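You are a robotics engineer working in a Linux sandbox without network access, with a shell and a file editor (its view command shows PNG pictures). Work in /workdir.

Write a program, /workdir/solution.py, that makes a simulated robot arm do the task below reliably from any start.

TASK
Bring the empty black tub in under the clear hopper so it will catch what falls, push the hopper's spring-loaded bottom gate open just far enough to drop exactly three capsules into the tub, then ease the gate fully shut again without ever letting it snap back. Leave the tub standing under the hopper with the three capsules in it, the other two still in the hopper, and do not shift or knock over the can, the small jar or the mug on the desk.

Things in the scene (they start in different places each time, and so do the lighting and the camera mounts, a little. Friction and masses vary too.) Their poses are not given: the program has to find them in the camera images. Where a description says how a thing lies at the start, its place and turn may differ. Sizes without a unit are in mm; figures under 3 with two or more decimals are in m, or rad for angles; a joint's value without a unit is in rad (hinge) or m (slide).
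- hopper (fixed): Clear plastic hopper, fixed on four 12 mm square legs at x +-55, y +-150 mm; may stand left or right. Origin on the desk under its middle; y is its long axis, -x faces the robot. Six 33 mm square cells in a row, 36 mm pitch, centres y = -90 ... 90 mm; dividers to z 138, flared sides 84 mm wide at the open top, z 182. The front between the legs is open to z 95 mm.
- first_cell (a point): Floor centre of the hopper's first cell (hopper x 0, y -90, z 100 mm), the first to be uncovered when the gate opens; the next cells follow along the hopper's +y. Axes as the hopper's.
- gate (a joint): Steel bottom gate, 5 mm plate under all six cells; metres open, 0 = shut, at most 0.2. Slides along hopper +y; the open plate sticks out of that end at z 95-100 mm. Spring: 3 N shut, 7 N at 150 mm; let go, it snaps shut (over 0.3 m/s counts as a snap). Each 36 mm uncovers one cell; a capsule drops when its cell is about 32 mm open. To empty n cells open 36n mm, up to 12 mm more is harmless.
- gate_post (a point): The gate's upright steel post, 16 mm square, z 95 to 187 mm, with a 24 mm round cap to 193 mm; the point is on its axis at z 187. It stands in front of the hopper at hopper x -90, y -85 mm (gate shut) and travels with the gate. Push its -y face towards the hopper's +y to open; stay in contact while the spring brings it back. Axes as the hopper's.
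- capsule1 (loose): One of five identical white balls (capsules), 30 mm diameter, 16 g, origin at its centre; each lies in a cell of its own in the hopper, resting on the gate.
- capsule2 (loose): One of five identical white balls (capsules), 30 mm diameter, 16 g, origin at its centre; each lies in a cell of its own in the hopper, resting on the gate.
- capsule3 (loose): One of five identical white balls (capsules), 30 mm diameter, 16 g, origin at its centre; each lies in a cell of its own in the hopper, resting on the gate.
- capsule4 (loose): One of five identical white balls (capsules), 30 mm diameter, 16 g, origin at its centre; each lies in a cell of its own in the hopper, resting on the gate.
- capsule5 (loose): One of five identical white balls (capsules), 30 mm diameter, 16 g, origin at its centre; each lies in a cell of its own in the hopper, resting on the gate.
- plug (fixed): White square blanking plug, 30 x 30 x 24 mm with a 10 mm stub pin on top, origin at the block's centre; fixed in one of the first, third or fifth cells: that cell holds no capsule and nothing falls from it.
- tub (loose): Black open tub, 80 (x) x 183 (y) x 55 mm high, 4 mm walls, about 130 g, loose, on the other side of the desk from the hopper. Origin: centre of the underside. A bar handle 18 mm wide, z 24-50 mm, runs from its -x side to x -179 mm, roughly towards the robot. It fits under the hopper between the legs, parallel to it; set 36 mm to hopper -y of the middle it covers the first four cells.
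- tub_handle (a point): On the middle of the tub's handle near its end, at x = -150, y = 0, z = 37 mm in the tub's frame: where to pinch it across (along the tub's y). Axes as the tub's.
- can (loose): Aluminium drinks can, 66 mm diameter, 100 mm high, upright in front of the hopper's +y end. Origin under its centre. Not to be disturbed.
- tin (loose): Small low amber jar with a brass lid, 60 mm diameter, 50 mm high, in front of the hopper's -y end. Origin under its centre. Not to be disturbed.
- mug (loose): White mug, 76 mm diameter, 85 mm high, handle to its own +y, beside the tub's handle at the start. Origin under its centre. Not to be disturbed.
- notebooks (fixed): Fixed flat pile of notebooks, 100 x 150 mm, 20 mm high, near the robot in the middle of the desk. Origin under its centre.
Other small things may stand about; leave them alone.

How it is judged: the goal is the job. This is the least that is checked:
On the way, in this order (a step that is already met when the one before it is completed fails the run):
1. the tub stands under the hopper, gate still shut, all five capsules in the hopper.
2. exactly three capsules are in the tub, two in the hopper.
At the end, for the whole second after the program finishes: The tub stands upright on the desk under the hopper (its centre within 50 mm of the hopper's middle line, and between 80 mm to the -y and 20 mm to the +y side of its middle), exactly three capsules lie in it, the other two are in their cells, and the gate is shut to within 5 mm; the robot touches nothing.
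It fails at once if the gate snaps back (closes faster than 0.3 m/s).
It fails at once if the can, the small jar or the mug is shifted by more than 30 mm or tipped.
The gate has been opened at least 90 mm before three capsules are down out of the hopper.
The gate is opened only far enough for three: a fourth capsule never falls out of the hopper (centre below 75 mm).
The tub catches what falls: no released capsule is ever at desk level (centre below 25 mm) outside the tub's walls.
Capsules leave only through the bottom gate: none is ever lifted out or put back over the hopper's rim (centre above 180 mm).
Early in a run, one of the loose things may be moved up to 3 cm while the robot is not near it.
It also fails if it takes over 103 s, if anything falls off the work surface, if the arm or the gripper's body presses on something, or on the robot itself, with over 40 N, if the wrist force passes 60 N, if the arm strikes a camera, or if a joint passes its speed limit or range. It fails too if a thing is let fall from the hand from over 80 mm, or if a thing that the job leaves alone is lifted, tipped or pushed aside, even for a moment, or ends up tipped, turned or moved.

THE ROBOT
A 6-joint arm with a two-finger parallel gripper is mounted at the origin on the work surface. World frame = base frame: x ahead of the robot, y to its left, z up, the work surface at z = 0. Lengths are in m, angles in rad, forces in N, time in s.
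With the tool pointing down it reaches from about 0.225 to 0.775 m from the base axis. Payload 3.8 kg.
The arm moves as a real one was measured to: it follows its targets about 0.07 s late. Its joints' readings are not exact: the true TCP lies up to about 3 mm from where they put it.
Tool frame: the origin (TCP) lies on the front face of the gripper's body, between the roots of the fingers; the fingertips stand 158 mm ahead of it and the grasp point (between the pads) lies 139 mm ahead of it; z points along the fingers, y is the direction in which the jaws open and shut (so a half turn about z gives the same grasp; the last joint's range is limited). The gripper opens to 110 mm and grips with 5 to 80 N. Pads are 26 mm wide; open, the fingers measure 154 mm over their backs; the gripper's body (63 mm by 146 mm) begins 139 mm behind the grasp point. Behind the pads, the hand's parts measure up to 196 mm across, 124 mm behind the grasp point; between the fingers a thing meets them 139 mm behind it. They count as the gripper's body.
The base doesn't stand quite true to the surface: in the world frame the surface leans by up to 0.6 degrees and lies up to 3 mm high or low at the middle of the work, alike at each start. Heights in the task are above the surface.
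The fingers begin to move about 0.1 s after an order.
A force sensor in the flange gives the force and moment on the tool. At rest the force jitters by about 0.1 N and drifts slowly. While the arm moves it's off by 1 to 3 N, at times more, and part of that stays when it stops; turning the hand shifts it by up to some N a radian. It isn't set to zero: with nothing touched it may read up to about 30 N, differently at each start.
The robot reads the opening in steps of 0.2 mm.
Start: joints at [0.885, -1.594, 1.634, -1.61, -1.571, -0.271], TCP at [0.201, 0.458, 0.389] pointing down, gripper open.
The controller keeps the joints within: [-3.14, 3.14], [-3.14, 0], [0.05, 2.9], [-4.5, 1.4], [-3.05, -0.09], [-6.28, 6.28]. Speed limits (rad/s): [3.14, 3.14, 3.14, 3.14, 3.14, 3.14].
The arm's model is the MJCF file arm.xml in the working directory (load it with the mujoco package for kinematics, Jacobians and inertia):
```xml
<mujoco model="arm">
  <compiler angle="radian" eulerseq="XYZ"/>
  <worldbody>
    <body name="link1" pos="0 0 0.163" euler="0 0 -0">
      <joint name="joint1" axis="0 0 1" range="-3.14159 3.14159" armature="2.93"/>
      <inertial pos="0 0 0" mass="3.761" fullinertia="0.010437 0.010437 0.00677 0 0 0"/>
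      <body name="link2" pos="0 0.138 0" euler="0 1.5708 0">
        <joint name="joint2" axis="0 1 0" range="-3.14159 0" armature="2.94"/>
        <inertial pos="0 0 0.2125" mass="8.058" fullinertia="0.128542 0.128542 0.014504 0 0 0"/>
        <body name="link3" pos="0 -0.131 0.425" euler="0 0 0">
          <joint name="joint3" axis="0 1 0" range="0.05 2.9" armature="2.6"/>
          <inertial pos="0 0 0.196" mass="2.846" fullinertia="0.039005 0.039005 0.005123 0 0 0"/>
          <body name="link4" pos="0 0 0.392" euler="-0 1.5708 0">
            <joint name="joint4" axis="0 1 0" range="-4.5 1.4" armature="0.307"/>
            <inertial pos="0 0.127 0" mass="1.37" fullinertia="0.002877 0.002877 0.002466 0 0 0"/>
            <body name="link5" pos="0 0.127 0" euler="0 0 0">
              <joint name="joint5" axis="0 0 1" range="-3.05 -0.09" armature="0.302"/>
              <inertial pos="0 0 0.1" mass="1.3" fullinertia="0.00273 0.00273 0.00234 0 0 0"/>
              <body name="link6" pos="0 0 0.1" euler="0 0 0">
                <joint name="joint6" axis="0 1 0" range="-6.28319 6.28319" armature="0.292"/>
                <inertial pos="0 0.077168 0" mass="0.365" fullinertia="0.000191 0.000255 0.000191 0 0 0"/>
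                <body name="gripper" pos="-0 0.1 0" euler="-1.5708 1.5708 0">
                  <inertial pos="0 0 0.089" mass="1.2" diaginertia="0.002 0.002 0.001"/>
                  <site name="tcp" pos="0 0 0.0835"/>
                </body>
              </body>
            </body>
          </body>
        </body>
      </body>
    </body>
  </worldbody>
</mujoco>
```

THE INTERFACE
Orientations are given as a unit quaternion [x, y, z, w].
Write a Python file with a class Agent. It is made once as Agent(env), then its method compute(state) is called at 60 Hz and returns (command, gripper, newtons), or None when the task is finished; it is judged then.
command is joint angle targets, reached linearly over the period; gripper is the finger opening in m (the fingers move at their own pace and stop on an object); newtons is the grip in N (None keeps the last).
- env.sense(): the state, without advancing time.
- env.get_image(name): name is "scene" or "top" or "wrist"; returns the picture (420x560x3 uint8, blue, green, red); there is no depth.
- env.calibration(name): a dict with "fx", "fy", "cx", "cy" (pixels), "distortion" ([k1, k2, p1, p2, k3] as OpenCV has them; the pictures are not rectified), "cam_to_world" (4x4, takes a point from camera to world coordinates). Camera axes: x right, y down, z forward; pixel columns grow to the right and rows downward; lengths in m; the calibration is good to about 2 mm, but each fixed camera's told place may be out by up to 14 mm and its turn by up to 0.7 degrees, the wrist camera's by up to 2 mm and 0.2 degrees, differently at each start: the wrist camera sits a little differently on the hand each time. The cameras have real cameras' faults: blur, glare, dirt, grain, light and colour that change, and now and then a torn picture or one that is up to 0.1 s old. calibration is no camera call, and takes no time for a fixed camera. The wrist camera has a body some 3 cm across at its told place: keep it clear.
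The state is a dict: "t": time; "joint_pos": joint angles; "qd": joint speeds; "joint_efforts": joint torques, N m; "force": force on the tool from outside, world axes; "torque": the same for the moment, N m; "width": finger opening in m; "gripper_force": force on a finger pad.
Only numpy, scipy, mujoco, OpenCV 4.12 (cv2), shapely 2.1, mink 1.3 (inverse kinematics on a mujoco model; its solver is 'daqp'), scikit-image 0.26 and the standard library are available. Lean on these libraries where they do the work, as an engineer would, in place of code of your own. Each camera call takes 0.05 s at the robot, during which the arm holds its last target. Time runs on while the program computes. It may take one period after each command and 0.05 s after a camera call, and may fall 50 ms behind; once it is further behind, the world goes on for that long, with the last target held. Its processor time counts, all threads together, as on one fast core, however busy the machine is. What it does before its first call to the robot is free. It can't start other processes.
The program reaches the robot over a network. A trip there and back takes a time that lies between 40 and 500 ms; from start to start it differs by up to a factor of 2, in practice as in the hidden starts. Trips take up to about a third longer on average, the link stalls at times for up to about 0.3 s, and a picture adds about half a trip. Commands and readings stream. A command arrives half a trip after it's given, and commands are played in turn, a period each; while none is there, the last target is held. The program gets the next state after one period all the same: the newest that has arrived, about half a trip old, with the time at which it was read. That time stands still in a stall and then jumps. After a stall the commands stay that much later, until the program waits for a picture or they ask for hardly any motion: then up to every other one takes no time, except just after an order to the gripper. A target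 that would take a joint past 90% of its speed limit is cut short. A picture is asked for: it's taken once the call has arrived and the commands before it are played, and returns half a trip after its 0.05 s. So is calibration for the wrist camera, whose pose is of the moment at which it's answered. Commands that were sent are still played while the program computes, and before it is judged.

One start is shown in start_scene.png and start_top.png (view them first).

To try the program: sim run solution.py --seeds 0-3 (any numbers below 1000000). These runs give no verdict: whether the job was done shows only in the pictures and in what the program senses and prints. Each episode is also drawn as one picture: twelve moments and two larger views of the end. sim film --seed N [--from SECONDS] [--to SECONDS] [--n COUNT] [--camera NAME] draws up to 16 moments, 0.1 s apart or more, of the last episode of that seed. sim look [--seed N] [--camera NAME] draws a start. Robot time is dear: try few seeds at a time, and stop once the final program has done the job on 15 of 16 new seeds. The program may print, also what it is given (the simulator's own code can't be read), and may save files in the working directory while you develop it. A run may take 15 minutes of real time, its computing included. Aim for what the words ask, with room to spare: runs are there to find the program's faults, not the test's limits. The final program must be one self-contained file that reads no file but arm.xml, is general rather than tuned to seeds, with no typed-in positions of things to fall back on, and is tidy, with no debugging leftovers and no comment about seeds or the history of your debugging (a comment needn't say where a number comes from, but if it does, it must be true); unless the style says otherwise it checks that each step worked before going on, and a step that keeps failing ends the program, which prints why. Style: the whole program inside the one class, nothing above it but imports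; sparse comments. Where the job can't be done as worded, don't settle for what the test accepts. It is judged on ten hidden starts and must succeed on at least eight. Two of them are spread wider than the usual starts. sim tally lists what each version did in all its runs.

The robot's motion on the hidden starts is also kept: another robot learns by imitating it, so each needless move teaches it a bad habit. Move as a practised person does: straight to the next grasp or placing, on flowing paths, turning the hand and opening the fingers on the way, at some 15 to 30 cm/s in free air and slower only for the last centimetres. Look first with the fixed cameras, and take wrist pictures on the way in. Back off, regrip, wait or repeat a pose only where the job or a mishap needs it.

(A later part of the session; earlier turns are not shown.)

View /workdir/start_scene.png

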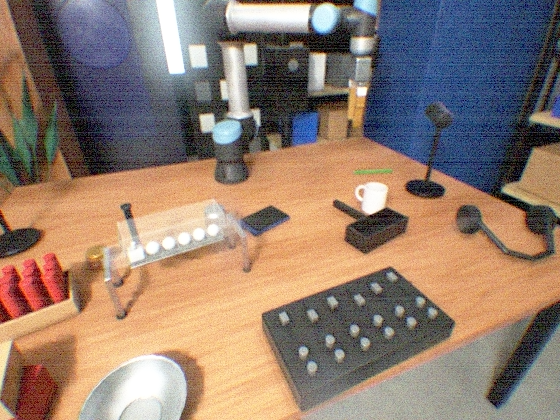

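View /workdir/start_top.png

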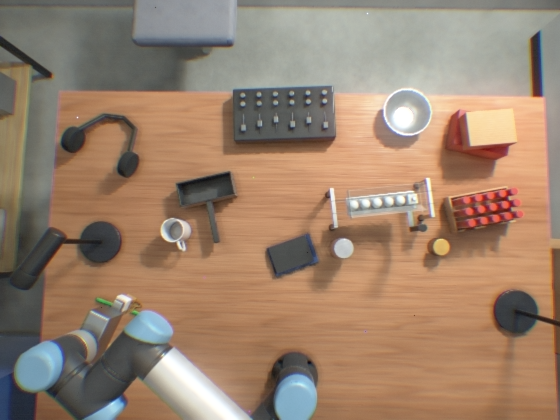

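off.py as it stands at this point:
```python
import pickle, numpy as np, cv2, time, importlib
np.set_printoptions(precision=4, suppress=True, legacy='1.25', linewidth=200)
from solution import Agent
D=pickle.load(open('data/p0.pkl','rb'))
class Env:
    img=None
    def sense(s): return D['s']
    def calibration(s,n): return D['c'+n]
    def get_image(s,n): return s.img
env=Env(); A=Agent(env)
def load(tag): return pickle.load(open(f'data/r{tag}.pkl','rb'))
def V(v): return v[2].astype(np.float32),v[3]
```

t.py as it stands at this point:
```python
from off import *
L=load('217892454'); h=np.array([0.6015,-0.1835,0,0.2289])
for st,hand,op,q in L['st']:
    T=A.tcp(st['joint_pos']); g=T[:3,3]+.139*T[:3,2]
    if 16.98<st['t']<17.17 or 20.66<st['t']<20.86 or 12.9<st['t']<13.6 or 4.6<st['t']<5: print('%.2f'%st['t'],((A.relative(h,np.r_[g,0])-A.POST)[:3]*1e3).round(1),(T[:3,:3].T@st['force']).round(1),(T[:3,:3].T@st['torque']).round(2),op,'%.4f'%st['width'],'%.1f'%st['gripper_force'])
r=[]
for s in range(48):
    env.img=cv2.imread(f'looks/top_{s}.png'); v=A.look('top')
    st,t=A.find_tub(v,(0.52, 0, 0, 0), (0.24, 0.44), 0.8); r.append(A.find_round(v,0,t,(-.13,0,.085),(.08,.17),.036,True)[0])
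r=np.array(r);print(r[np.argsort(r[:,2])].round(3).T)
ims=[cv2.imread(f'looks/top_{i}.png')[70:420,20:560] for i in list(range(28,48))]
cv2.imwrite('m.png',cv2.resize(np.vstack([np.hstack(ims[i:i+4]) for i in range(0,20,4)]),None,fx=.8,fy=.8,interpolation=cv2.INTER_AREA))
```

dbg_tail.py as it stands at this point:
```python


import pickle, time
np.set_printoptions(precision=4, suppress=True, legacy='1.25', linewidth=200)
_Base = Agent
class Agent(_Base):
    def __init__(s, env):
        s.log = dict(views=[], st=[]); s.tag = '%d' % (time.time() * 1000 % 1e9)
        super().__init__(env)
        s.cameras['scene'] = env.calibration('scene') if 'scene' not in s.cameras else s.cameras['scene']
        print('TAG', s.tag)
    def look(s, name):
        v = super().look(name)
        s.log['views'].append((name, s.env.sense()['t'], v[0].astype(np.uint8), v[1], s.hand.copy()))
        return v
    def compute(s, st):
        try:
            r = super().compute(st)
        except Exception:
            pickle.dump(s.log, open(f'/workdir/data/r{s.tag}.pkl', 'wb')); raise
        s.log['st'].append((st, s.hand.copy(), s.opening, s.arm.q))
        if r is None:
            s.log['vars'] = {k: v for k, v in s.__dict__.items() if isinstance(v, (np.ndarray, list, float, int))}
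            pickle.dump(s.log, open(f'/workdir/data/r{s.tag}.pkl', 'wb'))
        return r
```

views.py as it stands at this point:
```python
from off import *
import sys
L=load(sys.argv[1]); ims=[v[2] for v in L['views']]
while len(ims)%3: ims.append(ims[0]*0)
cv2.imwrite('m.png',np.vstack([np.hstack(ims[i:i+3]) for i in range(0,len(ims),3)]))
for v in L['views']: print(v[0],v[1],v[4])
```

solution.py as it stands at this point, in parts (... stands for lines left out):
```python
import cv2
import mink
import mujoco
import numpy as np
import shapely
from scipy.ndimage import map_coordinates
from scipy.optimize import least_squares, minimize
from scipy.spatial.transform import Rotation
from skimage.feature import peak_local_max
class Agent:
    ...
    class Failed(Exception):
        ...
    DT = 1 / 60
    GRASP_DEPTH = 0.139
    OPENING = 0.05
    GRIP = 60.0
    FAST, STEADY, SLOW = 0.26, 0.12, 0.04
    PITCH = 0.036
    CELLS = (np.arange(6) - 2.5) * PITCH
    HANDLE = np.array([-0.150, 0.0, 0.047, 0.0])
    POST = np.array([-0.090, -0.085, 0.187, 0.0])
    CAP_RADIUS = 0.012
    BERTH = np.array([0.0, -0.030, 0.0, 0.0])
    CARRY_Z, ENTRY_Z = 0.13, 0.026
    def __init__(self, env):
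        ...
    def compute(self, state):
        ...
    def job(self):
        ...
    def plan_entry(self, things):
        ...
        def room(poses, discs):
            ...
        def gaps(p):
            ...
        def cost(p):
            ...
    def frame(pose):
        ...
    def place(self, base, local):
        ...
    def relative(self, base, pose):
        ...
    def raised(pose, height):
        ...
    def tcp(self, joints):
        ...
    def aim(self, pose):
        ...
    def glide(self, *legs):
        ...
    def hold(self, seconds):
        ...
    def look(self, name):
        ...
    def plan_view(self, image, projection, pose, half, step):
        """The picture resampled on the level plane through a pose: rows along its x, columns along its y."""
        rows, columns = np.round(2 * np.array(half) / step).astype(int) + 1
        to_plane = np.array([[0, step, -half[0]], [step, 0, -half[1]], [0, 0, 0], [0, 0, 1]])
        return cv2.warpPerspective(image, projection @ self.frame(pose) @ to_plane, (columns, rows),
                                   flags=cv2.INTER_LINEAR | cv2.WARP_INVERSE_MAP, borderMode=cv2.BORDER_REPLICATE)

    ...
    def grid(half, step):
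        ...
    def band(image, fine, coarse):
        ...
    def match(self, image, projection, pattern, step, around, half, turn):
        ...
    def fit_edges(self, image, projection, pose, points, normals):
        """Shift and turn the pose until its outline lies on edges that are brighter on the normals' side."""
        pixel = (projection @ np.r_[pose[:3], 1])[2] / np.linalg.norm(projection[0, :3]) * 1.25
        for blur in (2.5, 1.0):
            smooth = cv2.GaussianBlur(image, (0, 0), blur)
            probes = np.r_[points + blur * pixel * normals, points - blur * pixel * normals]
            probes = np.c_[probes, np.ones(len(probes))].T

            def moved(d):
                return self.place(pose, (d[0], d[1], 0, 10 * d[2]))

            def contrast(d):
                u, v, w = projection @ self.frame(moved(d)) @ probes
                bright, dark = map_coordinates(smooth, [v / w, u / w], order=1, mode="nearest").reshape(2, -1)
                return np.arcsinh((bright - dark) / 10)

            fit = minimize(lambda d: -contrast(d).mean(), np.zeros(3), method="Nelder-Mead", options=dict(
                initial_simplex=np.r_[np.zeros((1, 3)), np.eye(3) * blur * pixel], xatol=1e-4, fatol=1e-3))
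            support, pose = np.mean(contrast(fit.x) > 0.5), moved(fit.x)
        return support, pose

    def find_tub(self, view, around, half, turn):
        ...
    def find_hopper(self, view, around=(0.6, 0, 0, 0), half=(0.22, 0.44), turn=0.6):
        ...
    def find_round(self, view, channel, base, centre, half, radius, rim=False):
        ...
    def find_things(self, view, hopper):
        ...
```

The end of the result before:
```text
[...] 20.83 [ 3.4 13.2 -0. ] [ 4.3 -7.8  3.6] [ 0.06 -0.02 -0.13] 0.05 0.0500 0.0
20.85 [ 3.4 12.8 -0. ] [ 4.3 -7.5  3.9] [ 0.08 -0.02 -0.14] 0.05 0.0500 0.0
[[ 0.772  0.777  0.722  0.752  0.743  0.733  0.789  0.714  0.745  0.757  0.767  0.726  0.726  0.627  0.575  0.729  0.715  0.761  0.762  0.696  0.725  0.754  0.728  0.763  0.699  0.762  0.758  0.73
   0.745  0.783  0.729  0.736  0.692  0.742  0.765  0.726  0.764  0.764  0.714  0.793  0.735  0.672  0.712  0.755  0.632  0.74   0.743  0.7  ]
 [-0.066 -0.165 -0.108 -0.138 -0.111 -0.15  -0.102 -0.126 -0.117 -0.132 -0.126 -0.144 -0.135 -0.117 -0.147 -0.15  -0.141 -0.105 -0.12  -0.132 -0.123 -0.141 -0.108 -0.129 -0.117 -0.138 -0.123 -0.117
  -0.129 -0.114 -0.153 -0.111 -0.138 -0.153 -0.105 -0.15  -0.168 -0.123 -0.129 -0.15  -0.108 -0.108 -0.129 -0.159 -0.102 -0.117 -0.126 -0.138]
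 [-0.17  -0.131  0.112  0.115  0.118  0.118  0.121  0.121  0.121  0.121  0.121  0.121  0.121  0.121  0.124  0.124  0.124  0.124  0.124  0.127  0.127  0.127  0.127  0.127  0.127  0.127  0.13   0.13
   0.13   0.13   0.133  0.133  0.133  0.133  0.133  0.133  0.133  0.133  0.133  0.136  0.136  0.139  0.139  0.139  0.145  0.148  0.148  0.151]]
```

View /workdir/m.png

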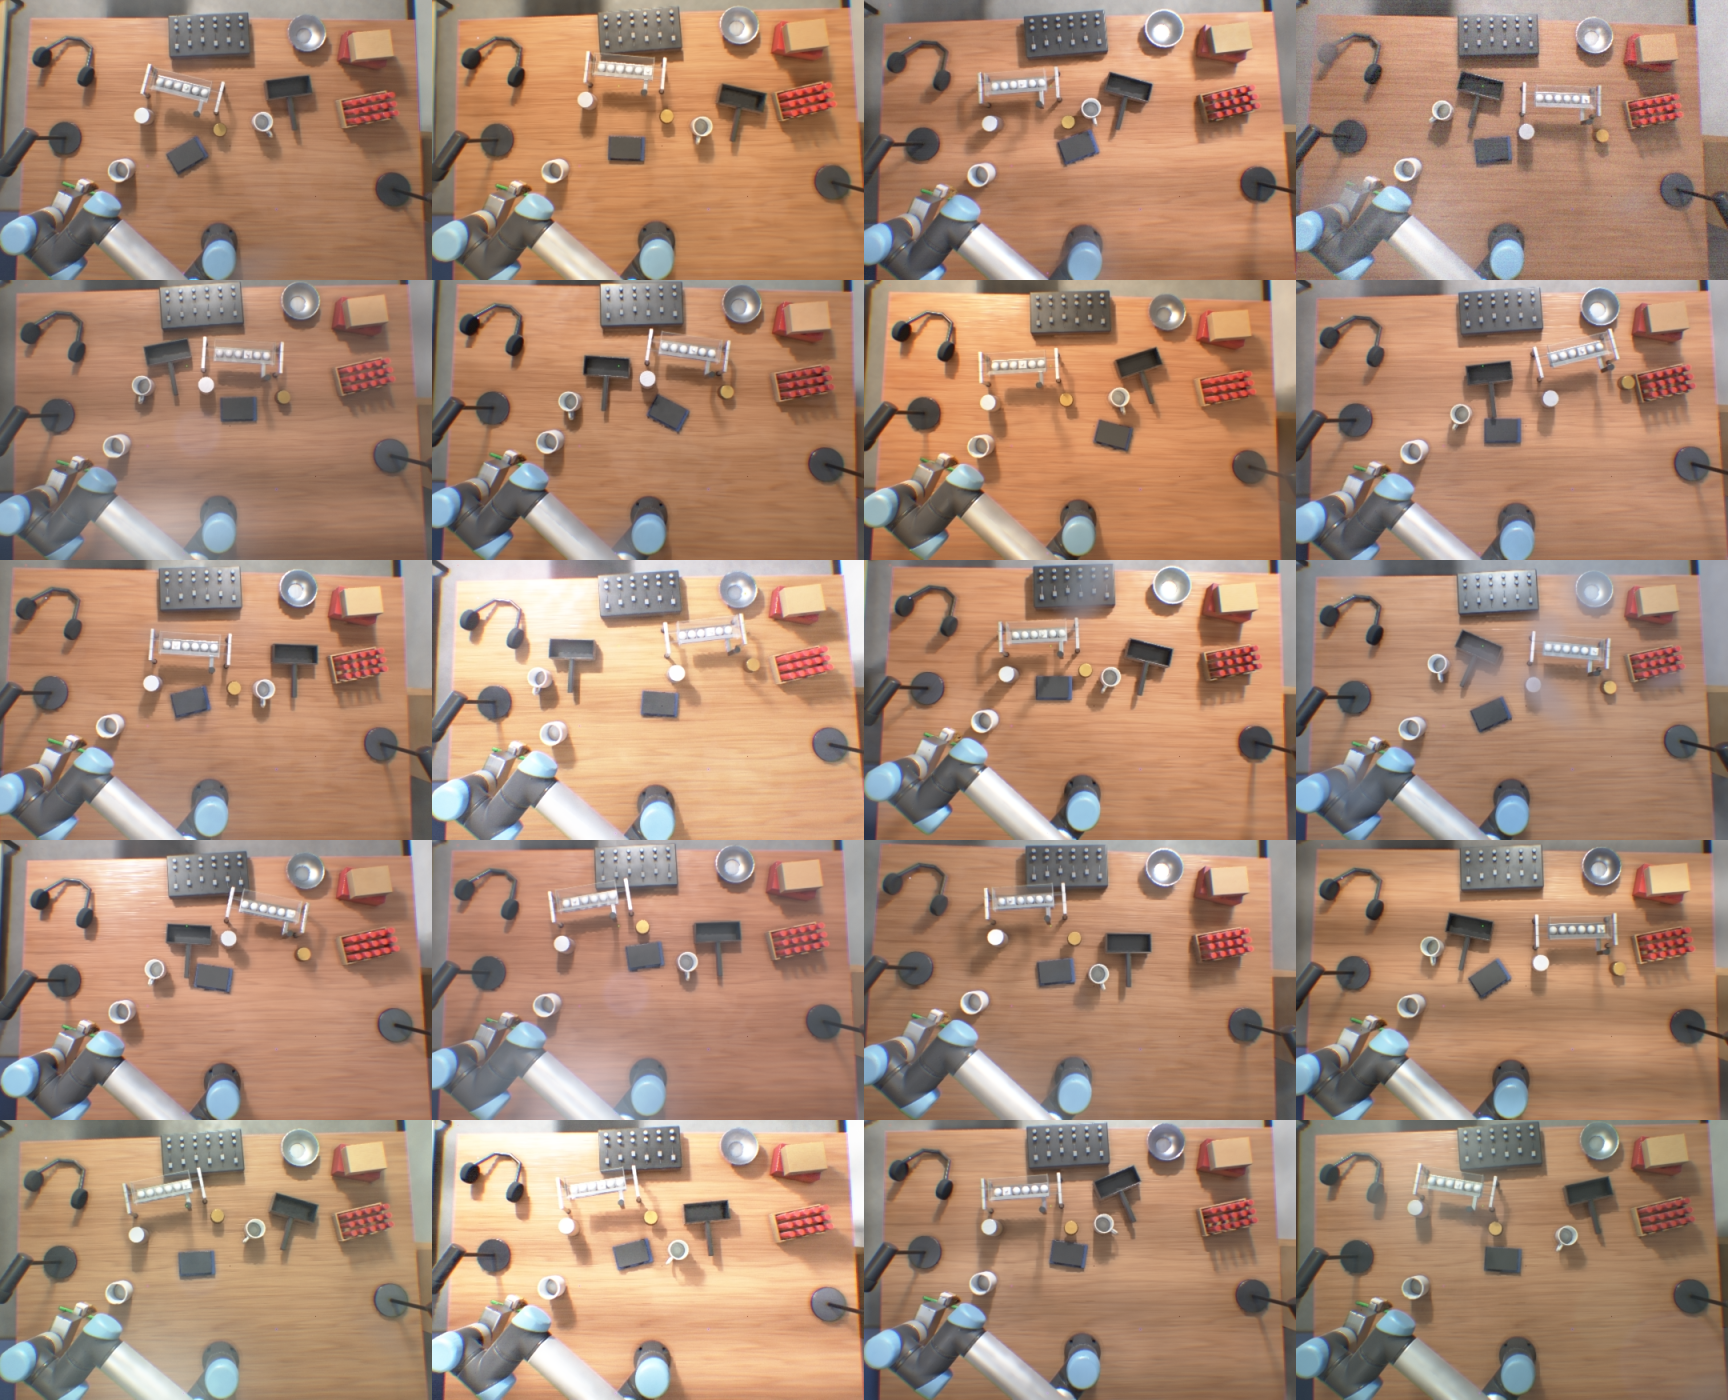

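```bash
cd /workdir; cat > solution.py <<'E'
from collections import deque

import cv2
import mink
import mujoco
import numpy as np
import shapely
from scipy.ndimage import map_coordinates
from scipy.optimize import least_squares, minimize
from skimage.feature import peak_local_max


class Agent:
    """Carries the tub under the hopper, lets three capsules out and eases the gate shut.

    Poses are (x, y, z, yaw). The hand's pose is that of its grasp point, fingers down, camera ahead.
    A view is an undistorted picture with its 3x4 projection from the world.
    """

    class Failed(Exception):
        pass

    DT = 1 / 60
    TRIES = 3
    FAST, STEADY, PUSH, SLOW = 0.27, 0.16, 0.10, 0.035
    GRASP_DEPTH = 0.139
    GRIP = 60.0
    HANDLE_GAP, POST_GAP = 0.038, 0.05
    BUMP_FORCE, TOUCH_FORCE, LANDING_MOMENT = 15.0, 0.5, 0.18

    # In the tub's frame. The pinch is high enough for the fingertips to clear the notebooks.
    HANDLE = np.array([-0.150, 0.0, 0.047, 0.0])
    TUB_LOOKOUT = np.array([-0.105, 0.0, 0.25, 0.0])

    # In the hopper's frame.
    PITCH = 0.036
    CELLS = (np.arange(6) - 2.5) * PITCH
    POST = np.array([-0.090, -0.085, 0.187, 0.0])
    BERTH = np.array([0.0, -0.030, 0.0, 0.0])
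    POST_LOOKOUT = np.array([-0.100, -0.070, 0.25, 0.0])
    OVER_THINGS, OVER_POST, UNDER_GATE = 0.125, 0.212, 0.027

    def __init__(self, env):
        cv2.setNumThreads(1)
        self.arm = mink.Configuration(mujoco.MjModel.from_xml_path("arm.xml"))
        self.gauge = mink.Configuration(self.arm.model)
        self.reach = mink.FrameTask("tcp", "site", position_cost=1.0, orientation_cost=0.3)
        self.limits = [mink.ConfigurationLimit(self.arm.model)]
        self.blend = np.hanning(27)[1:-1]

        self.env = env
        self.state = env.sense()
        self.arm.update(np.array(self.state["joint_pos"]))
        self.cameras = {name: env.calibration(name) for name in ("top", "wrist")}
        self.wrist_mount = np.linalg.inv(self.tcp(self.arm.q)) @ self.cameras["wrist"]["cam_to_world"]
        self.hand = self.measured_hand()
        self.trail = deque([self.hand] * len(self.blend), maxlen=len(self.blend))
        self.opening = self.state["width"]
        self.script = self.job()

    def compute(self, state):
        self.state = state
        try:
            next(self.script)
        except StopIteration:
            return None
        except self.Failed as why:
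            print(f"Stopped: {why}.")
            return None
        return self.arm.q, self.opening, self.GRIP

    # The job

    def job(self):
        sighted_hopper, sighted_tub, things = self.observe("top", self.survey, "the hopper and the tub")
        tub = yield from self.reach_handle(sighted_tub)
        things = self.follow_things(self.look("top"), sighted_hopper, things)
        tub = yield from self.confirm_grip(tub)

        # The wrist camera's fix on the tub takes out most of the top camera's error.
        hopper = sighted_hopper + (tub - sighted_tub) * (1, 1, 0, 0)
        hopper = yield from self.deliver(tub, hopper, sighted_hopper, things)
        hopper, roundness = yield from self.inspect_berth(hopper)
        yield from self.dispense(hopper, roundness)
        print("Done: three capsules let out over the tub, two left in the hopper, gate shut.")

    def reach_handle(self, tub):
        self.opening = self.HANDLE_GAP
        yield from self.glide((self.place(tub, self.TUB_LOOKOUT), self.FAST))
        yield from self.settle()
        tub = self.observe("wrist", lambda view: self.find_tub(view, tub, (0.065, 0.065), 0.4), "the tub")
        handle = self.holding(tub)
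        yield from self.glide((self.raised(handle, 0.09), self.FAST), (self.raised(handle, 0.02), self.FAST),
                              (handle, self.PUSH))
        yield from self.settle()
        self.opening = 0.0
        yield
        return tub

    def confirm_grip(self, tub):
        for attempt in range(self.TRIES):
            if attempt:
                yield from self.let_go(self.HANDLE_GAP)
                yield from self.glide((self.raised(self.hand, 0.09), self.FAST))
                tub = yield from self.reach_handle(tub)
            if (yield from self.wait(self.has_handle, 1.5)):
                return tub
        raise self.Failed("the tub's handle could not be gripped")

    def deliver(self, tub, hopper, sighted_hopper, things):
        """Carry the tub over to the hopper's front, lower it, slide it in and set it down."""
        stage = self.place(hopper, self.raised(self.plan_entry(hopper, things)[0], self.OVER_POST))
        way = (stage - tub) * (1, 1, 0, 1)
        crest = self.raised(tub + way * min(1.0, 0.06 / np.linalg.norm(way[:2])), self.OVER_POST)
        yield from self.glide(*[(self.holding(pose), self.FAST)
                                for pose in (self.raised(tub, self.OVER_THINGS), crest, stage)])
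        for _ in range(self.TRIES):
            yield from self.settle()
            if not self.has_handle():
                raise self.Failed("the tub slipped out of the hand")
            hopper, things = self.observe("top", lambda view: self.align(view, stage, hopper, sighted_hopper, things),
                                          "the carried tub beside the hopper")
            entry, room = self.plan_entry(hopper, things)
            if room < 0.003:
                raise self.Failed("there is no room to bring the tub in")

            def at(share, height):
                return self.holding(self.place(hopper, self.raised(entry + share * (self.BERTH - entry), height)))

            force, moment = np.array(self.state["force"]), self.pitch_moment()
            bumped = yield from self.glide(
                (at(0, self.OVER_POST - 0.01), self.STEADY), (at(0, self.UNDER_GATE + 0.025), self.FAST),
                (at(0, self.UNDER_GATE), self.STEADY), (at(0.7, self.UNDER_GATE), self.STEADY),
                (at(1, 0.011), self.PUSH), (at(1, 0.005), 0.02),
                until=lambda: np.linalg.norm(self.state["force"] - force) > self.BUMP_FORCE)
            if not bumped:
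                if not (yield from self.glide((at(1, -0.022), 0.02),
                                              until=lambda: moment - self.pitch_moment() > self.LANDING_MOMENT)):
                    raise self.Failed("the tub did not meet the desk")
                return hopper
            out = at(0, 0)
            out[2] = self.hand[2]
            yield from self.glide((out, self.PUSH), (at(0, self.OVER_POST), self.STEADY),
                                  (self.holding(stage), self.STEADY))
        raise self.Failed("the tub keeps bumping into something on its way in")

    def inspect_berth(self, hopper):
        """Let go, rise towards the post, and check from there that the tub stands under the full hopper."""
        for _ in range(self.TRIES):
            handle = self.hand
            yield from self.let_go(self.POST_GAP)
            yield from self.glide((self.raised(handle, 0.185), self.FAST),
                                  (self.place(hopper, self.POST_LOOKOUT), self.FAST))
            yield from self.settle()
            hopper, roundness = self.observe("wrist", lambda view: self.inspect_hopper(view, hopper), "the hopper")
            wanted = self.holding(self.place(hopper, self.BERTH))
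            wanted[2] = handle[2]
            miss = self.relative(self.place(wanted, -self.HANDLE), self.place(handle, -self.HANDLE))
            if abs(miss[0]) < 0.014 and abs(miss[1]) < 0.012:
                return hopper, roundness
            yield from self.glide((self.raised(handle, 0.185), self.FAST), (self.raised(handle, 0.02), self.FAST),
                                  (handle, self.PUSH))
            yield from self.settle()
            self.opening = 0.0
            if not (yield from self.wait(self.has_handle, 1.5)):
                raise self.Failed("the tub is out of place and its handle could not be gripped again")
            yield from self.glide((self.raised(handle, 0.005), self.SLOW), (self.raised(wanted, 0.005), self.SLOW),
                                  (wanted, self.SLOW))
            yield from self.settle()
        raise self.Failed("the tub could not be set under the cells")

    def dispense(self, hopper, roundness):
        """Push the gate open by its post, with the post loose between the fingers, and walk it back."""
        def at(travel, height=0.0):
            return self.place(hopper, self.POST + (0, travel, height, 0))

        def travel():
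            return self.relative(hopper, self.measured_hand())[1] - self.POST[1]

        for _ in range(self.TRIES):
            yield from self.glide((at(0, 0.03), self.STEADY), (at(0), self.PUSH))
            # The stroke is counted from where the pad first feels the post.
            shut = None
            for _ in self.glide((at(0.022), self.SLOW), (at(0.08), self.PUSH)):
                if shut is None and self.touching():
                    shut = travel()
                yield
            if shut is not None:
                break
            yield from self.glide((at(0.03), self.PUSH), (at(0), self.SLOW), (at(0, 0.06), self.STEADY),
                                  (self.place(hopper, self.POST_LOOKOUT), self.STEADY))
            yield from self.settle()
            hopper = self.observe("wrist", lambda view: self.find_hopper(view, hopper, (0.02, 0.02), 0.06), "the hopper")
        else:
            raise self.Failed("the finger keeps missing the gate's post")

        shut = float(np.clip(shut, 0.009, 0.021))
        # Opening too little can be made good, so the fourth cell is uncovered only once the fifth surely holds a capsule.
        cells = 4 if roundness[4] > 0.6 and min(roundness[0], roundness[2]) < 0.4 else 3
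        extra = 0.005
        for _ in range(self.TRIES):
            yield from self.glide((at(shut + cells * self.PITCH + extra), self.PUSH))
            yield from self.settle()
            now = self.roundness(self.look("wrist"), hopper, (3, 5) if cells == 3 else (5,))
            if cells == 3 and now[4] > 0.6 and roundness[4] > min(roundness[0], roundness[2]):
                cells = 4
            elif now[cells - 1] > 0.6 and extra < 0.01:
                extra = 0.012
            else:
                break

        yield from self.glide((at(shut + 0.015), self.PUSH), (at(shut - 0.008), self.SLOW))
        left = travel()
        for _ in self.glide((at(0, 0.02), self.PUSH), (self.place(hopper, self.POST_LOOKOUT), self.STEADY)):
            if self.touching():
                left = travel()
            yield
        yield from self.settle()
        for _ in range(self.TRIES):
            view = self.look("wrist")
            count = np.sum(self.roundness(view, hopper, (5,)) > 0.5)
            ajar = self.gate_opening(view, hopper)
            print("final", count, ajar, shut, left)
            if count == 2 and ajar < 0.005:
                return
        raise self.Failed(f"{count} capsules are left in the hopper and the gate is {1000 * ajar:.0f} mm open")

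    def plan_entry(self, hopper, things):
        """Where to lower the tub, in the hopper's frame, so that it slides to its berth with room; and that room."""
        outline = shapely.union_all([shapely.box(-0.04, -0.0915, 0.04, 0.0915), shapely.box(-0.179, -0.009, 0, 0.009),
                                     shapely.box(-0.163, -0.031, -0.137, 0.031)])
        legs = [(x, y, 0.01) for x in (-0.055, 0.055) for y in (-0.15, 0.15)]
        standing = np.array(legs + [(*thing["centre"][:2], thing["radius"]) for thing in things])
        post = np.array([(*self.POST[:2], 0.012)])
        shares = np.linspace(0, 1, 16)[:, None]

        def clearance(poses, discs):
            offset = discs[None, :, :2] - poses[:, None, :2]
            local = (offset[..., 0] + 1j * offset[..., 1]) * np.exp(-1j * poses[:, 3:])
            return (shapely.distance(outline, shapely.points(local.real, local.imag)) - discs[:, 2]).ravel()

        def gaps(guess):
            entry = np.insert(guess, 2, 0.0)
            from_base = np.linalg.norm(self.holding(self.place(hopper, entry))[:2]) - 0.2
            return np.r_[clearance(entry + shares * (self.BERTH - entry), standing),
                         clearance(entry[None], post), from_base]

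        def cost(guess):
            return np.r_[np.maximum(0.018 - gaps(guess), 0), (guess - (-0.16, self.BERTH[1], 0)) * (0.1, 0.1, 0.03)]

        fits = []
        for turn in (0.0, 0.3, -0.3):
            fits.append(least_squares(cost, (-0.165, self.BERTH[1], turn), x_scale=(1, 1, 5), max_nfev=20))
            if gaps(fits[-1].x).min() > 0.016:
                break
        best = min(fits, key=lambda fit: fit.cost).x
        return np.insert(best, 2, 0.0), gaps(best).min()

    # Motion and touch

    def glide(self, *legs, until=None):
        """Follow (pose, speed) legs, blended with the moves before and after. Halts and returns True on until()."""
        knots = np.array([self.trail[-1]] + [pose for pose, _ in legs])
        lengths = np.linalg.norm(np.diff(knots, axis=0) * (1, 1, 1, 0.15), axis=1)
        times = np.r_[0, np.cumsum(lengths / [speed for _, speed in legs])]
        for time in np.arange(self.DT, times[-1] + self.DT, self.DT):
            if until and until():
                self.trail.extend([self.hand] * len(self.blend))
                return True
            self.advance([np.interp(time, times, axis) for axis in knots.T])
            yield
        return False

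    def settle(self):
        for _ in range(len(self.blend) + 2):
            self.advance(self.trail[-1])
            yield

    def advance(self, pose):
        self.trail.append(np.array(pose))
        self.hand = np.average(self.trail, axis=0, weights=self.blend)
        target = self.frame(self.raised(self.hand, self.GRASP_DEPTH)) @ np.diag([-1.0, 1, -1, 1])
        self.reach.set_target(mink.SE3.from_matrix(target))
        for _ in range(2):
            speed = mink.solve_ik(self.arm, [self.reach], self.DT, "daqp", damping=1e-6, limits=self.limits)
            self.arm.integrate_inplace(speed, self.DT)

    def wait(self, done, seconds):
        for _ in range(round(seconds / self.DT)):
            if done():
                return True
            yield
        return False

    def let_go(self, gap):
        self.opening = gap
        if not (yield from self.wait(lambda: self.state["width"] > 0.02, 2.0)):
            raise self.Failed("the fingers do not open")

    def has_handle(self):
        return 0.012 < self.state["width"] < 0.021 and self.state["gripper_force"] > self.GRIP / 2

    def touching(self):
        return self.state["gripper_force"] > self.TOUCH_FORCE

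    def pitch_moment(self):
        return self.frame(self.hand)[:3, 1] @ self.state["torque"]

    def measured_hand(self):
        tcp = self.tcp(self.state["joint_pos"])
        return np.r_[tcp[:3, 3] + self.GRASP_DEPTH * tcp[:3, 2], np.arctan2(-tcp[1, 0], -tcp[0, 0])]

    # Geometry

    def tcp(self, joints):
        self.gauge.update(np.array(joints))
        return self.gauge.get_transform_frame_to_world("tcp", "site").as_matrix()

    @staticmethod
    def frame(pose):
        c, s = np.cos(pose[3]), np.sin(pose[3])
        return np.array([[c, -s, 0, pose[0]], [s, c, 0, pose[1]], [0, 0, 1, pose[2]], [0, 0, 0, 1]])

    def place(self, base, local):
        return np.r_[(self.frame(base) @ np.r_[local[:3], 1])[:3], base[3] + local[3]]

    def relative(self, base, pose):
        return np.r_[np.linalg.solve(self.frame(base), np.r_[pose[:3], 1])[:3], pose[3] - base[3]]

    def holding(self, tub):
        return self.place(tub, self.HANDLE)

    @staticmethod
    def raised(pose, height):
        return np.add(pose, (0, 0, height, 0))

    # Finding things

    def observe(self, camera, find, what):
        for _ in range(2 * self.TRIES):
            found = find(self.look(camera))
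            if found is not None:
                return found
        raise self.Failed(f"the {camera} camera cannot make out {what}")

    def survey(self, view):
        workspace = np.array([0.58, 0, 0, 0])
        hopper = self.find_hopper(view, workspace, (0.24, 0.44), 0.6)
        tub = self.find_tub(view, workspace, (0.24, 0.44), 0.8)
        if hopper is None or tub is None:
            return None
        can = dict(centre=(-0.14, 0.14, 0.1), radius=0.033, channel=0, hollow=False)
        jar = dict(centre=(-0.14, -0.18, 0.05), radius=0.03, channel=1, hollow=False)
        cup = dict(centre=(-0.24, 0.0, 0.095), radius=0.041, channel=0, hollow=True)
        cans, jars = (self.find_round(view, hopper, kind, (0.075, 0.075), 0.2) for kind in (can, jar))
        if not cans or not jars:
            return None
        cups = [found for found in self.find_round(view, hopper, cup, (0.16, 0.26), 0.55)
                if np.linalg.norm(np.subtract(found["centre"], cans[0]["centre"])) > 0.05]
        return hopper, tub, [cans[0], jars[0]] + cups

    def follow_things(self, view, hopper, things):
        """Things that are plainly seen get their new places; hidden ones keep their last."""
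        return [(self.find_round(view, hopper, thing, (0.039, 0.039), 0.62 if thing["hollow"] else 0.42) or [thing])[0]
                for thing in things]

    def align(self, view, tub, hopper, sighted_hopper, things):
        """The hopper's pose, measured from the carried tub in one picture so that the camera's error cancels."""
        seen_hopper = self.find_hopper(view, sighted_hopper, (0.012, 0.012), 0.03)
        seen_tub = self.find_tub(view, tub + sighted_hopper - hopper, (0.045, 0.045), 0.06)
        if seen_hopper is None or seen_tub is None:
            return None
        return self.place(tub, self.relative(seen_tub, seen_hopper)), self.follow_things(view, seen_hopper, things)

    def inspect_hopper(self, view, hopper):
        hopper = self.find_hopper(view, hopper, (0.02, 0.02), 0.06)
        return None if hopper is None else (hopper, self.roundness(view, hopper, (1, 3, 5)))

    def find_tub(self, view, around, half, turn):
        red = view[0][..., 2], view[1]
        middle = np.array([-0.055, 0, 0.04, 0])
        x, y = self.grid((0.12, 0.12), 0.005)
        x = x + middle[0]
        dark = (abs(x) < 0.043) & (abs(y) < 0.094) | (x < 0) & (abs(y) < 0.01)
        score, pose = self.match(red, ~dark, 0.005, self.place(around, middle), half, turn)
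        pose = self.place(pose, -middle)

        sides = [((0.04, -0.08), (0.04, 0.08), (1, 0), (0, 0.055), 24)]
        for s in (-1, 1):
            sides += [((-0.04, s * 0.03), (-0.04, s * 0.08), (-1, 0), (0, 0.055), 10),
                      ((-0.03, s * 0.0915), (0.03, s * 0.0915), (0, s), (0, 0.055), 16),
                      ((-0.13, s * 0.009), (-0.06, s * 0.009), (0, s), (0.024, 0.05), 12)]
        support, pose = self.fit_edges(red, pose, *self.wall_outlines(self.eye(view, pose), sides))
        print("tub", score, support, pose)
        return pose if score > 0.3 and support > 0.5 else None

    def find_hopper(self, view, around, half, turn):
        blue = view[0][..., 0], view[1]
        x, y = self.grid((0.072, 0.172), 0.004)
        cells = np.hypot(x[..., None], y[..., None] - self.CELLS).min(-1) < 0.015
        crossbars = (abs(x) < 0.06) & (abs(abs(y) - 0.15) < 0.007)
        score, pose = self.match(blue, cells | crossbars, 0.004, self.raised(around, 0.114), half, turn)
        pose = self.raised(pose, -0.114)

        eye = self.eye(view, pose)
        balls = self.ball_outlines(eye, np.linspace(0, 2 * np.pi, 16, endpoint=False))
        bars = self.wall_outlines(eye, [((-0.05, y + s * 0.006), (0.05, y + s * 0.006), (0, s), (0.112, 0.114), 12)
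                                        for y in (-0.15, 0.15) for s in (-1, 1)])
        points, outward = (np.r_[ball.reshape(-1, 3), bar] for ball, bar in zip(balls, bars))
        support, pose = self.fit_edges(blue, pose, points, -outward)
        print("hopper", score, support, pose)
        return pose if score > 0.35 and support > 0.5 else None

    def find_round(self, view, hopper, kind, half, least):
        """Bright lids or rims like kind around its centre, in the hopper's frame, the best first."""
        step, margin = 0.003, 0.051
        extent = np.add(half, margin)
        plan = self.plan_view((view[0][..., kind["channel"]], view[1]), self.place(hopper, (*kind["centre"], 0)),
                              extent, step)
        plan = cv2.GaussianBlur(plan, (0, 0), 1.0)
        slope = cv2.Sobel(plan, -1, 0, 1) + 1j * cv2.Sobel(plan, -1, 1, 0)
        weight = abs(slope) / (abs(slope) + 2 * np.median(abs(slope)) + 1)
        order = 1
        if kind["hollow"]:
            # A rim has edges of both signs, so the sign is dropped and shadows are told apart by brightness.
            order = 2
            weight *= cv2.dilate(plan, np.ones((5, 5))) > 1.1 * np.median(plan)
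        x, y = self.grid((margin, margin), step)
        ring = np.exp(-((np.hypot(x, y) - kind["radius"] + 0.001) / step) ** 2)
        score = sum(cv2.filter2D(weight * wave(order * np.angle(slope)), -1, ring * wave(order * np.arctan2(-y, -x)))
                    for wave in (np.cos, np.sin)) / ring.sum()
        peaks = peak_local_max(score, 14, threshold_abs=least, exclude_border=round(margin / step))
        return [dict(kind, centre=kind["centre"] + np.r_[peak * step - extent, 0]) for peak in peaks]

    def roundness(self, view, hopper, known):
        """Per cell, the edge contrast on a capsule's diagonals, as a share of that in the known full cells.

        The square plug and an empty cell have no edge there.
        """
        arcs = np.pi / 4 + np.arange(4)[:, None] * np.pi / 2 + np.linspace(-0.25, 0.25, 5)
        points, outward = self.ball_outlines(self.eye(view, hopper), arcs.ravel())
        smooth = cv2.GaussianBlur(view[0].mean(2), (0, 0), 0.8), view[1]
        x, y = self.grid((0.002, 0.002), 0.001)
        points = points + np.c_[x.ravel(), y.ravel(), 0 * x.ravel()][:, None, None]
        inside, outside = (self.sample(smooth, hopper, points + d * outward) for d in (-0.0017, 0.0017))
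        contrast = np.sort((inside - outside).reshape(-1, 6, 4, 5).mean(-1), axis=-1)[..., :3].mean(-1).max(0)
        print("round", contrast)
        return contrast / max(np.median(contrast[list(known)]), 3.0)

    def gate_opening(self, view, hopper):
        """How far the gate is open, from the bright arm that carries its post."""
        travels = np.arange(-0.01, 0.15, 0.001)
        arm = np.linspace((-0.075, self.POST[1], 0.1), (-0.05, self.POST[1], 0.1), 12)
        blue = cv2.GaussianBlur(view[0][..., 0], (0, 0), 1.0), view[1]
        left, inner_left, inner_right, right = (
            self.sample(blue, hopper, arm + (travels + d)[:, None, None] * (0, 1, 0)).mean(1)
            for d in (-0.01, -0.006, 0.006, 0.01))
        return travels[np.argmax(np.minimum(inner_left - left, inner_right - right))]

    # Pictures

    def look(self, name):
        image, camera = self.env.get_image(name), self.cameras[name]
        pose = camera["cam_to_world"]
        if name == "wrist":
            pose = self.tcp(self.env.sense()["joint_pos"]) @ self.wrist_mount
        lens = np.array([[camera["fx"], 0, camera["cx"]], [0, camera["fy"], camera["cy"]], [0, 0, 1]])
        maps = cv2.initUndistortRectifyMap(lens, np.array(camera["distortion"]), None, lens, image.shape[1::-1],
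                                           cv2.CV_32FC1)
        image = cv2.remap(image, *maps, cv2.INTER_LINEAR, borderMode=cv2.BORDER_REPLICATE).astype(np.float32)
        gain = 120 / float(np.clip(np.median(image[::8, ::8]), 20, 120))
        return image * gain, lens @ np.linalg.inv(pose)[:3]

    def eye(self, view, pose):
        projection = view[1] @ self.frame(pose)
        return np.linalg.solve(projection[:, :3], -projection[:, 3])

    def sample(self, view, pose, points):
        projection = view[1] @ self.frame(pose)
        u, v, w = np.moveaxis(points @ projection[:, :3].T + projection[:, 3], -1, 0)
        return map_coordinates(view[0], [v / w, u / w], order=1, mode="nearest")

    def plan_view(self, view, pose, half, step):
        """The picture resampled on the level plane through a pose: rows along its x, columns along its y."""
        rows, columns = np.round(2 * np.array(half) / step).astype(int) + 1
        to_plane = np.array([[0, step, -half[0]], [step, 0, -half[1]], [0, 0, 0], [0, 0, 1]])
        return cv2.warpPerspective(view[0], view[1] @ self.frame(pose) @ to_plane, (columns, rows),
                                   flags=cv2.INTER_LINEAR | cv2.WARP_INVERSE_MAP, borderMode=cv2.BORDER_REPLICATE)

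    @staticmethod
    def grid(half, step):
        return np.meshgrid(*[np.arange(-h, h + step / 2, step) for h in half], indexing="ij")

    def match(self, view, pattern, step, around, half, turn):
        """The best correlation with the pattern, and its pose, within half and turn of around."""
        def detail(image):
            return cv2.GaussianBlur(image, (0, 0), 0.7) - cv2.GaussianBlur(image, (0, 0), 4.5)

        pattern = detail(pattern.astype(np.float32))
        extent = (np.array(pattern.shape) - 1) * step / 2 + half
        found = []
        for angle in np.linspace(-turn, turn, 2 * int(np.ceil(turn / 0.06)) + 1):
            pose = np.add(around, (0, 0, 0, angle))
            plan = detail(self.plan_view(view, pose, extent, step))
            _, score, _, (j, i) = cv2.minMaxLoc(cv2.matchTemplate(plan, pattern, cv2.TM_CCOEFF_NORMED))
            found.append((score, self.place(pose, (i * step - half[0], j * step - half[1], 0, 0))))
        return max(found, key=lambda candidate: candidate[0])

    @staticmethod
    def wall_outlines(eye, walls):
        """Points and outward normals on upright walls' silhouettes: the foot if seen from outside, else the top."""
        points, outward = [], []
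        for start, end, normal, (foot, top), count in walls:
            z = foot if np.dot(eye[:2] - start, normal) > 0 else top
            points.append(np.linspace((*start, z), (*end, z), count))
            outward.append(np.tile((*normal, 0), (count, 1)))
        return np.vstack(points), np.vstack(outward)

    def ball_outlines(self, eye, angles):
        """Points and outward normals on the silhouette of a capsule in each cell."""
        centres = np.array([(0, y, 0.115) for y in self.CELLS])[:, None]
        sight = (eye - centres) / np.linalg.norm(eye - centres, axis=-1, keepdims=True)
        outward = np.cross(sight, np.c_[np.cos(angles), np.sin(angles), 0 * angles])
        outward /= np.linalg.norm(outward, axis=-1, keepdims=True)
        return centres + 0.015 * outward, outward

    def fit_edges(self, view, pose, points, bright_side):
        """Shift and turn the pose until the points lie on edges; also the share of them that do."""
        pixel = np.linalg.norm(self.eye(view, pose) - points.mean(0)) / self.cameras["top"]["fx"]

        def moved(change):
            return self.place(pose, (change[0], change[1], 0, 10 * change[2]))

        def contrast(change):
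            bright, dark = self.sample(smooth, moved(change), probes)
            return np.arcsinh((bright - dark) / 10)

        for blur in ((3.0, 1.0) if pixel < 0.002 else (1.5, 0.8)):
            smooth = cv2.GaussianBlur(view[0], (0, 0), blur), view[1]
            probes = points + np.multiply.outer((1.2, -1.2), blur * pixel * bright_side)
            simplex = np.r_[np.zeros((1, 3)), np.eye(3) * blur * pixel]
            change = minimize(lambda c: -contrast(c).mean(), simplex[0], method="Nelder-Mead",
                              options=dict(initial_simplex=simplex, xatol=1e-4, fatol=1e-3)).x
            support, pose = np.mean(contrast(change) > 0.4), moved(change)
        return support, pose
E
sed -i 's/v\[0\].astype(np.uint8)/v[0].astype(np.float16)/' dbg_tail.py
sed -i 's/ims=\[v\[2\] for/ims=[v[2].clip(0,255).astype(np.uint8) for/' views.py
cat > t.py <<'E'
from off import *
import io,contextlib
L=load('217892454'); h=np.array([0.6015,-0.1835,0,0.2289])
def G(k): 
    im,P=V(L['views'][k]); return im*120/np.median(im),P
A.find_tub(G(1),np.array([ 0.5938,0.1613,0,-0.0657]),(.065,.065),.4)
h,r=A.inspect_hopper(G(7),h);print(r)
for k in (7,8,10): A.roundness(G(k),h,(5,)); print(A.gate_opening(G(k),h))
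for s in range(48):
    env.img=cv2.imread(f'looks/top_{s}.png'); t0=time.process_time(); v=A.look('top')
    with contextlib.redirect_stdout(io.StringIO()) as f: h,t,th=A.survey(v)
    t1=time.process_time();e,c=A.plan_entry(h,th); t2=time.process_time()
    th2=A.follow_things(v,h,th)
    print(s,[[round(float(x),2) for x in l.split()[1:3]] for l in f.getvalue().splitlines()],[(x['centre'][:2]*1e3).round().astype(int).tolist() for x in th2],e,'%.3f'%c,'%.2f %.2f %.2f'%(t1-t0,t2-t1,time.process_time()-t2))
E
python t.py
```

```text
tub 0.38581833243370056 0.82 [ 0.6067  0.1319  0.     -0.1156]
hopper 0.616596519947052 0.8194444444444444 [ 0.6015 -0.1832  0.      0.2301]
round [67.7399 93.82   95.687  74.1269 24.0362 49.3863]
[0.9138 1.2657 1.2909 1.     0.3243 0.6662]
round [67.7399 93.82   95.687  74.1269 24.0362 49.3863]
-8.673617379884035e-18
round [ 4.8053 23.7709  2.4218 73.5975 25.9385 82.9609]
0.10399999999999991
round [-1.7337 -2.1321  0.9359 59.9448 20.7673 48.462 ]
-8.673617379884035e-18
0 [[0.65, 0.91], [0.69, 0.96]] [[-143, 128], [-137, -189]] [-0.16 -0.03  0.    0.  ] 0.018 0.31 0.01 0.02
1 [[0.58, 0.97], [0.48, 0.86]] [[-125, 146], [-146, -183]] [-0.16 -0.03  0.    0.  ] 0.018 0.28 0.00 0.02
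2 [[0.75, 0.98], [0.62, 0.81]] [[-128, 131], [-128, -183], [-286, 34]] [-0.1712 -0.0345  0.      0.1979] 0.017 0.21 0.01 0.03
3 [[0.75, 1.0], [0.65, 0.9]] [[-146, 137], [-134, -186]] [-0.16 -0.03  0.    0.  ] 0.018 0.20 0.00 0.02
4 [[0.76, 0.99], [0.7, 1.0]] [[-140, 137], [-143, -186], [-331, 100]] [-0.16 -0.03  0.    0.  ] 0.018 0.28 0.01 0.04
5 [[0.58, 0.99], [0.61, 0.89]] [[-146, 128], [-158, -180]] [-0.16 -0.03  0.    0.  ] 0.018 0.24 0.01 0.02
6 [[0.73, 0.98], [0.68, 0.95]] [[-140, 131], [-128, -189], [-400, 193]] [-0.16 -0.03  0.    0.  ] 0.018 0.22 0.00 0.03
7 [[0.79, 0.99], [0.66, 0.88]] [[-128, 125], [-131, -192]] [-0.16 -0.03  0.    0.  ] 0.018 0.21 0.00 0.02
8 [[0.72, 1.0], [0.61, 0.85]] [[-152, 128], [-128, -189]] [-0.16 -0.03  0.    0.  ] 0.018 0.23 0.01 0.02
9 [[0.52, 0.74], [0.68, 0.95]] [[-152, 119], [-164, -186]] [-0.16 -0.03  0.    0.  ] 0.018 0.24 0.00 0.02
10 [[0.7, 1.0], [0.7, 0.85]] [[-143, 119], [-143, -183], [-385, 100]] [-0.16 -0.03  0.    0.  ] 0.018 0.20 0.00 0.03
11 [[0.63, 0.98], [0.66, 0.96]] [[-134, 119], [-125, -183], [-277, 43]] [-0.1671 -0.0335  0.      0.1305] 0.017 0.28 0.02 0.03
12 [[0.62, 0.9], [0.59, 0.93]] [[-152, 140], [-158, -177]] [-0.16 -0.03  0.    0.  ] 0.018 0.28 0.00 0.02
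13 [[0.74, 1.0], [0.62, 0.85]] [[-128, 122], [-158, -174]] [-0.16 -0.03  0.    0.  ] 0.018 0.29 0.01 0.03
14 [[0.66, 0.98], [0.46, 0.94]] [[-140, 143], [-134, -186]] [-0.16 -0.03  0.    0.  ] 0.018 0.27 0.00 0.02
15 [[0.76, 1.0], [0.52, 0.94]] [[-140, 125], [-161, -183], [-364, 118]] [-0.16 -0.03  0.    0.  ] 0.018 0.21 0.00 0.03
16 [[0.77, 0.99], [0.59, 0.97]] [[-146, 146], [-128, -183]] [-0.16 -0.03  0.    0.  ] 0.018 0.20 0.00 0.02
17 [[0.7, 0.98], [0.61, 0.82]] [[-131, 134], [-137, -186], [-391, 163]] [-0.16 -0.03  0.    0.  ] 0.018 0.21 0.00 0.03
18 [[0.52, 0.76], [0.65, 0.87]] [[-149, 134], [-161, -180]] [-0.16 -0.03  0.    0.  ] 0.018 0.21 0.01 0.02
19 [[0.82, 1.0], [0.68, 0.91]] [[-134, 134], [-128, -186]] [-0.16 -0.03  0.    0.  ] 0.018 0.21 0.01 0.02
20 [[0.6, 0.97], [0.52, 0.8]] [[-125, 137], [-131, -180]] [-0.16 -0.03  0.    0.  ] 0.018 0.21 0.00 0.02
21 [[0.68, 0.99], [0.67, 0.9]] [[-134, 131], [-137, -189], [-373, 124]] [-0.16 -0.03  0.    0.  ] 0.018 0.23 0.00 0.03
22 [[0.75, 0.99], [0.59, 0.8]] [[-122, 140], [-158, -189]] [-0.16 -0.03  0.    0.  ] 0.018 0.26 0.00 0.02
23 [[0.75, 1.0], [0.57, 0.96]] [[-131, 122], [-128, -183], [-292, 31]] [-0.1721 -0.0348  0.      0.2127] 0.017 0.26 0.02 0.03
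24 [[0.8, 1.0], [0.54, 0.77]] [[-140, 137], [-155, -180]] [-0.16 -0.03  0.    0.  ] 0.018 0.24 0.01 0.02
25 [[0.78, 1.0], [0.61, 0.93]] [[-152, 119], [-158, -177], [-340, 196]] [-0.16 -0.03  0.    0.  ] 0.018 0.24 0.00 0.03
26 [[0.77, 1.0], [0.63, 0.82]] [[-140, 140], [-152, -183], [-397, 208]] [-0.16 -0.03  0.    0.  ] 0.018 0.27 0.00 0.03
27 [[0.71, 1.0], [0.67, 0.88]] [[-122, 122], [-149, -183]] [-0.16 -0.03  0.    0.  ] 0.018 0.21 0.00 0.02
28 [[0.73, 0.96], [0.65, 0.82]] [[-155, 128], [-134, -180], [-391, 166]] [-0.16 -0.03  0.    0.  ] 0.018 0.21 0.00 0.03
29 [[0.75, 0.98], [0.68, 0.97]] [[-140, 146], [-173, -183]] [-0.16 -0.03  0.    0.  ] 0.018 0.23 0.00 0.02
30 [[0.76, 0.97], [0.61, 0.85]] [[-143, 125], [-161, -180], [-346, 184]] [-0.16 -0.03  0.    0.  ] 0.018 0.20 0.00 0.03
31 [[0.64, 0.97], [0.59, 0.88]] [[-134, 131], [-137, -177]] [-0.16 -0.03  0.    0.  ] 0.018 0.22 0.01 0.02
32 [[0.77, 0.97], [0.56, 0.84]] [[-134, 134], [-152, -186]] [-0.16 -0.03  0.    0.  ] 0.018 0.25 0.01 0.02
33 [[0.74, 0.98], [0.62, 0.81]] [[-137, 140], [-134, -189]] [-0.16 -0.03  0.    0.  ] 0.018 0.24 0.01 0.02
34 [[0.78, 1.0], [0.72, 0.94]] [[-140, 128], [-143, -177], [-313, 178]] [-0.16 -0.03  0.    0.  ] 0.018 0.23 0.00 0.03
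35 [[0.68, 0.97], [0.67, 0.82]] [[-152, 143], [-161, -189]] [-0.16 -0.03  0.    0.  ] 0.018 0.21 0.00 0.02
36 [[0.72, 0.99], [0.63, 0.77]] [[-155, 143], [-149, -186]] [-0.16 -0.03  0.    0.  ] 0.018 0.21 0.00 0.02
37 [[0.66, 0.98], [0.5, 0.73]] [[-146, 128], [-143, -192]] [-0.16 -0.03  0.    0.  ] 0.018 0.20 0.00 0.02
38 [[0.73, 1.0], [0.62, 0.81]] [[-152, 134], [-143, -177], [-334, 241]] [-0.16 -0.03  0.    0.  ] 0.018 0.23 0.00 0.03
39 [[0.74, 1.0], [0.58, 0.61]] [[-152, 128], [-128, -183]] [-0.16 -0.03  0.    0.  ] 0.018 0.27 0.00 0.02
40 [[0.77, 1.0], [0.59, 0.84]] [[-146, 122], [-131, -192]] [-0.16 -0.03  0.    0.  ] 0.018 0.24 0.01 0.02
41 [[0.7, 0.97], [0.61, 0.75]] [[-155, 137], [-137, -186], [-385, 250]] [-0.16 -0.03  0.    0.  ] 0.018 0.25 0.00 0.03
42 [[0.71, 0.97], [0.56, 0.75]] [[-140, 128], [-158, -183], [-391, 238]] [-0.16 -0.03  0.    0.  ] 0.018 0.23 0.01 0.03
43 [[0.82, 0.99], [0.61, 0.85]] [[-128, 140], [-155, -183]] [-0.16 -0.03  0.    0.  ] 0.018 0.23 0.00 0.02
44 [[0.74, 1.0], [0.64, 0.93]] [[-155, 140], [-137, -189]] [-0.16 -0.03  0.    0.  ] 0.018 0.21 0.01 0.02
45 [[0.6, 0.91], [0.75, 0.97]] [[-143, 143], [-152, -192], [-373, 250]] [-0.16 -0.03  0.    0.  ] 0.018 0.30 0.01 0.04
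46 [[0.8, 0.98], [0.51, 0.84]] [[-134, 137], [-155, -183], [-358, 190]] [-0.16 -0.03  0.    0.  ] 0.018 0.26 0.00 0.03
47 [[0.72, 0.97], [0.69, 0.86]] [[-116, 140], [-140, -183]] [-0.16 -0.03  0.    0.  ] 0.018 0.22 0.00 0.02
```

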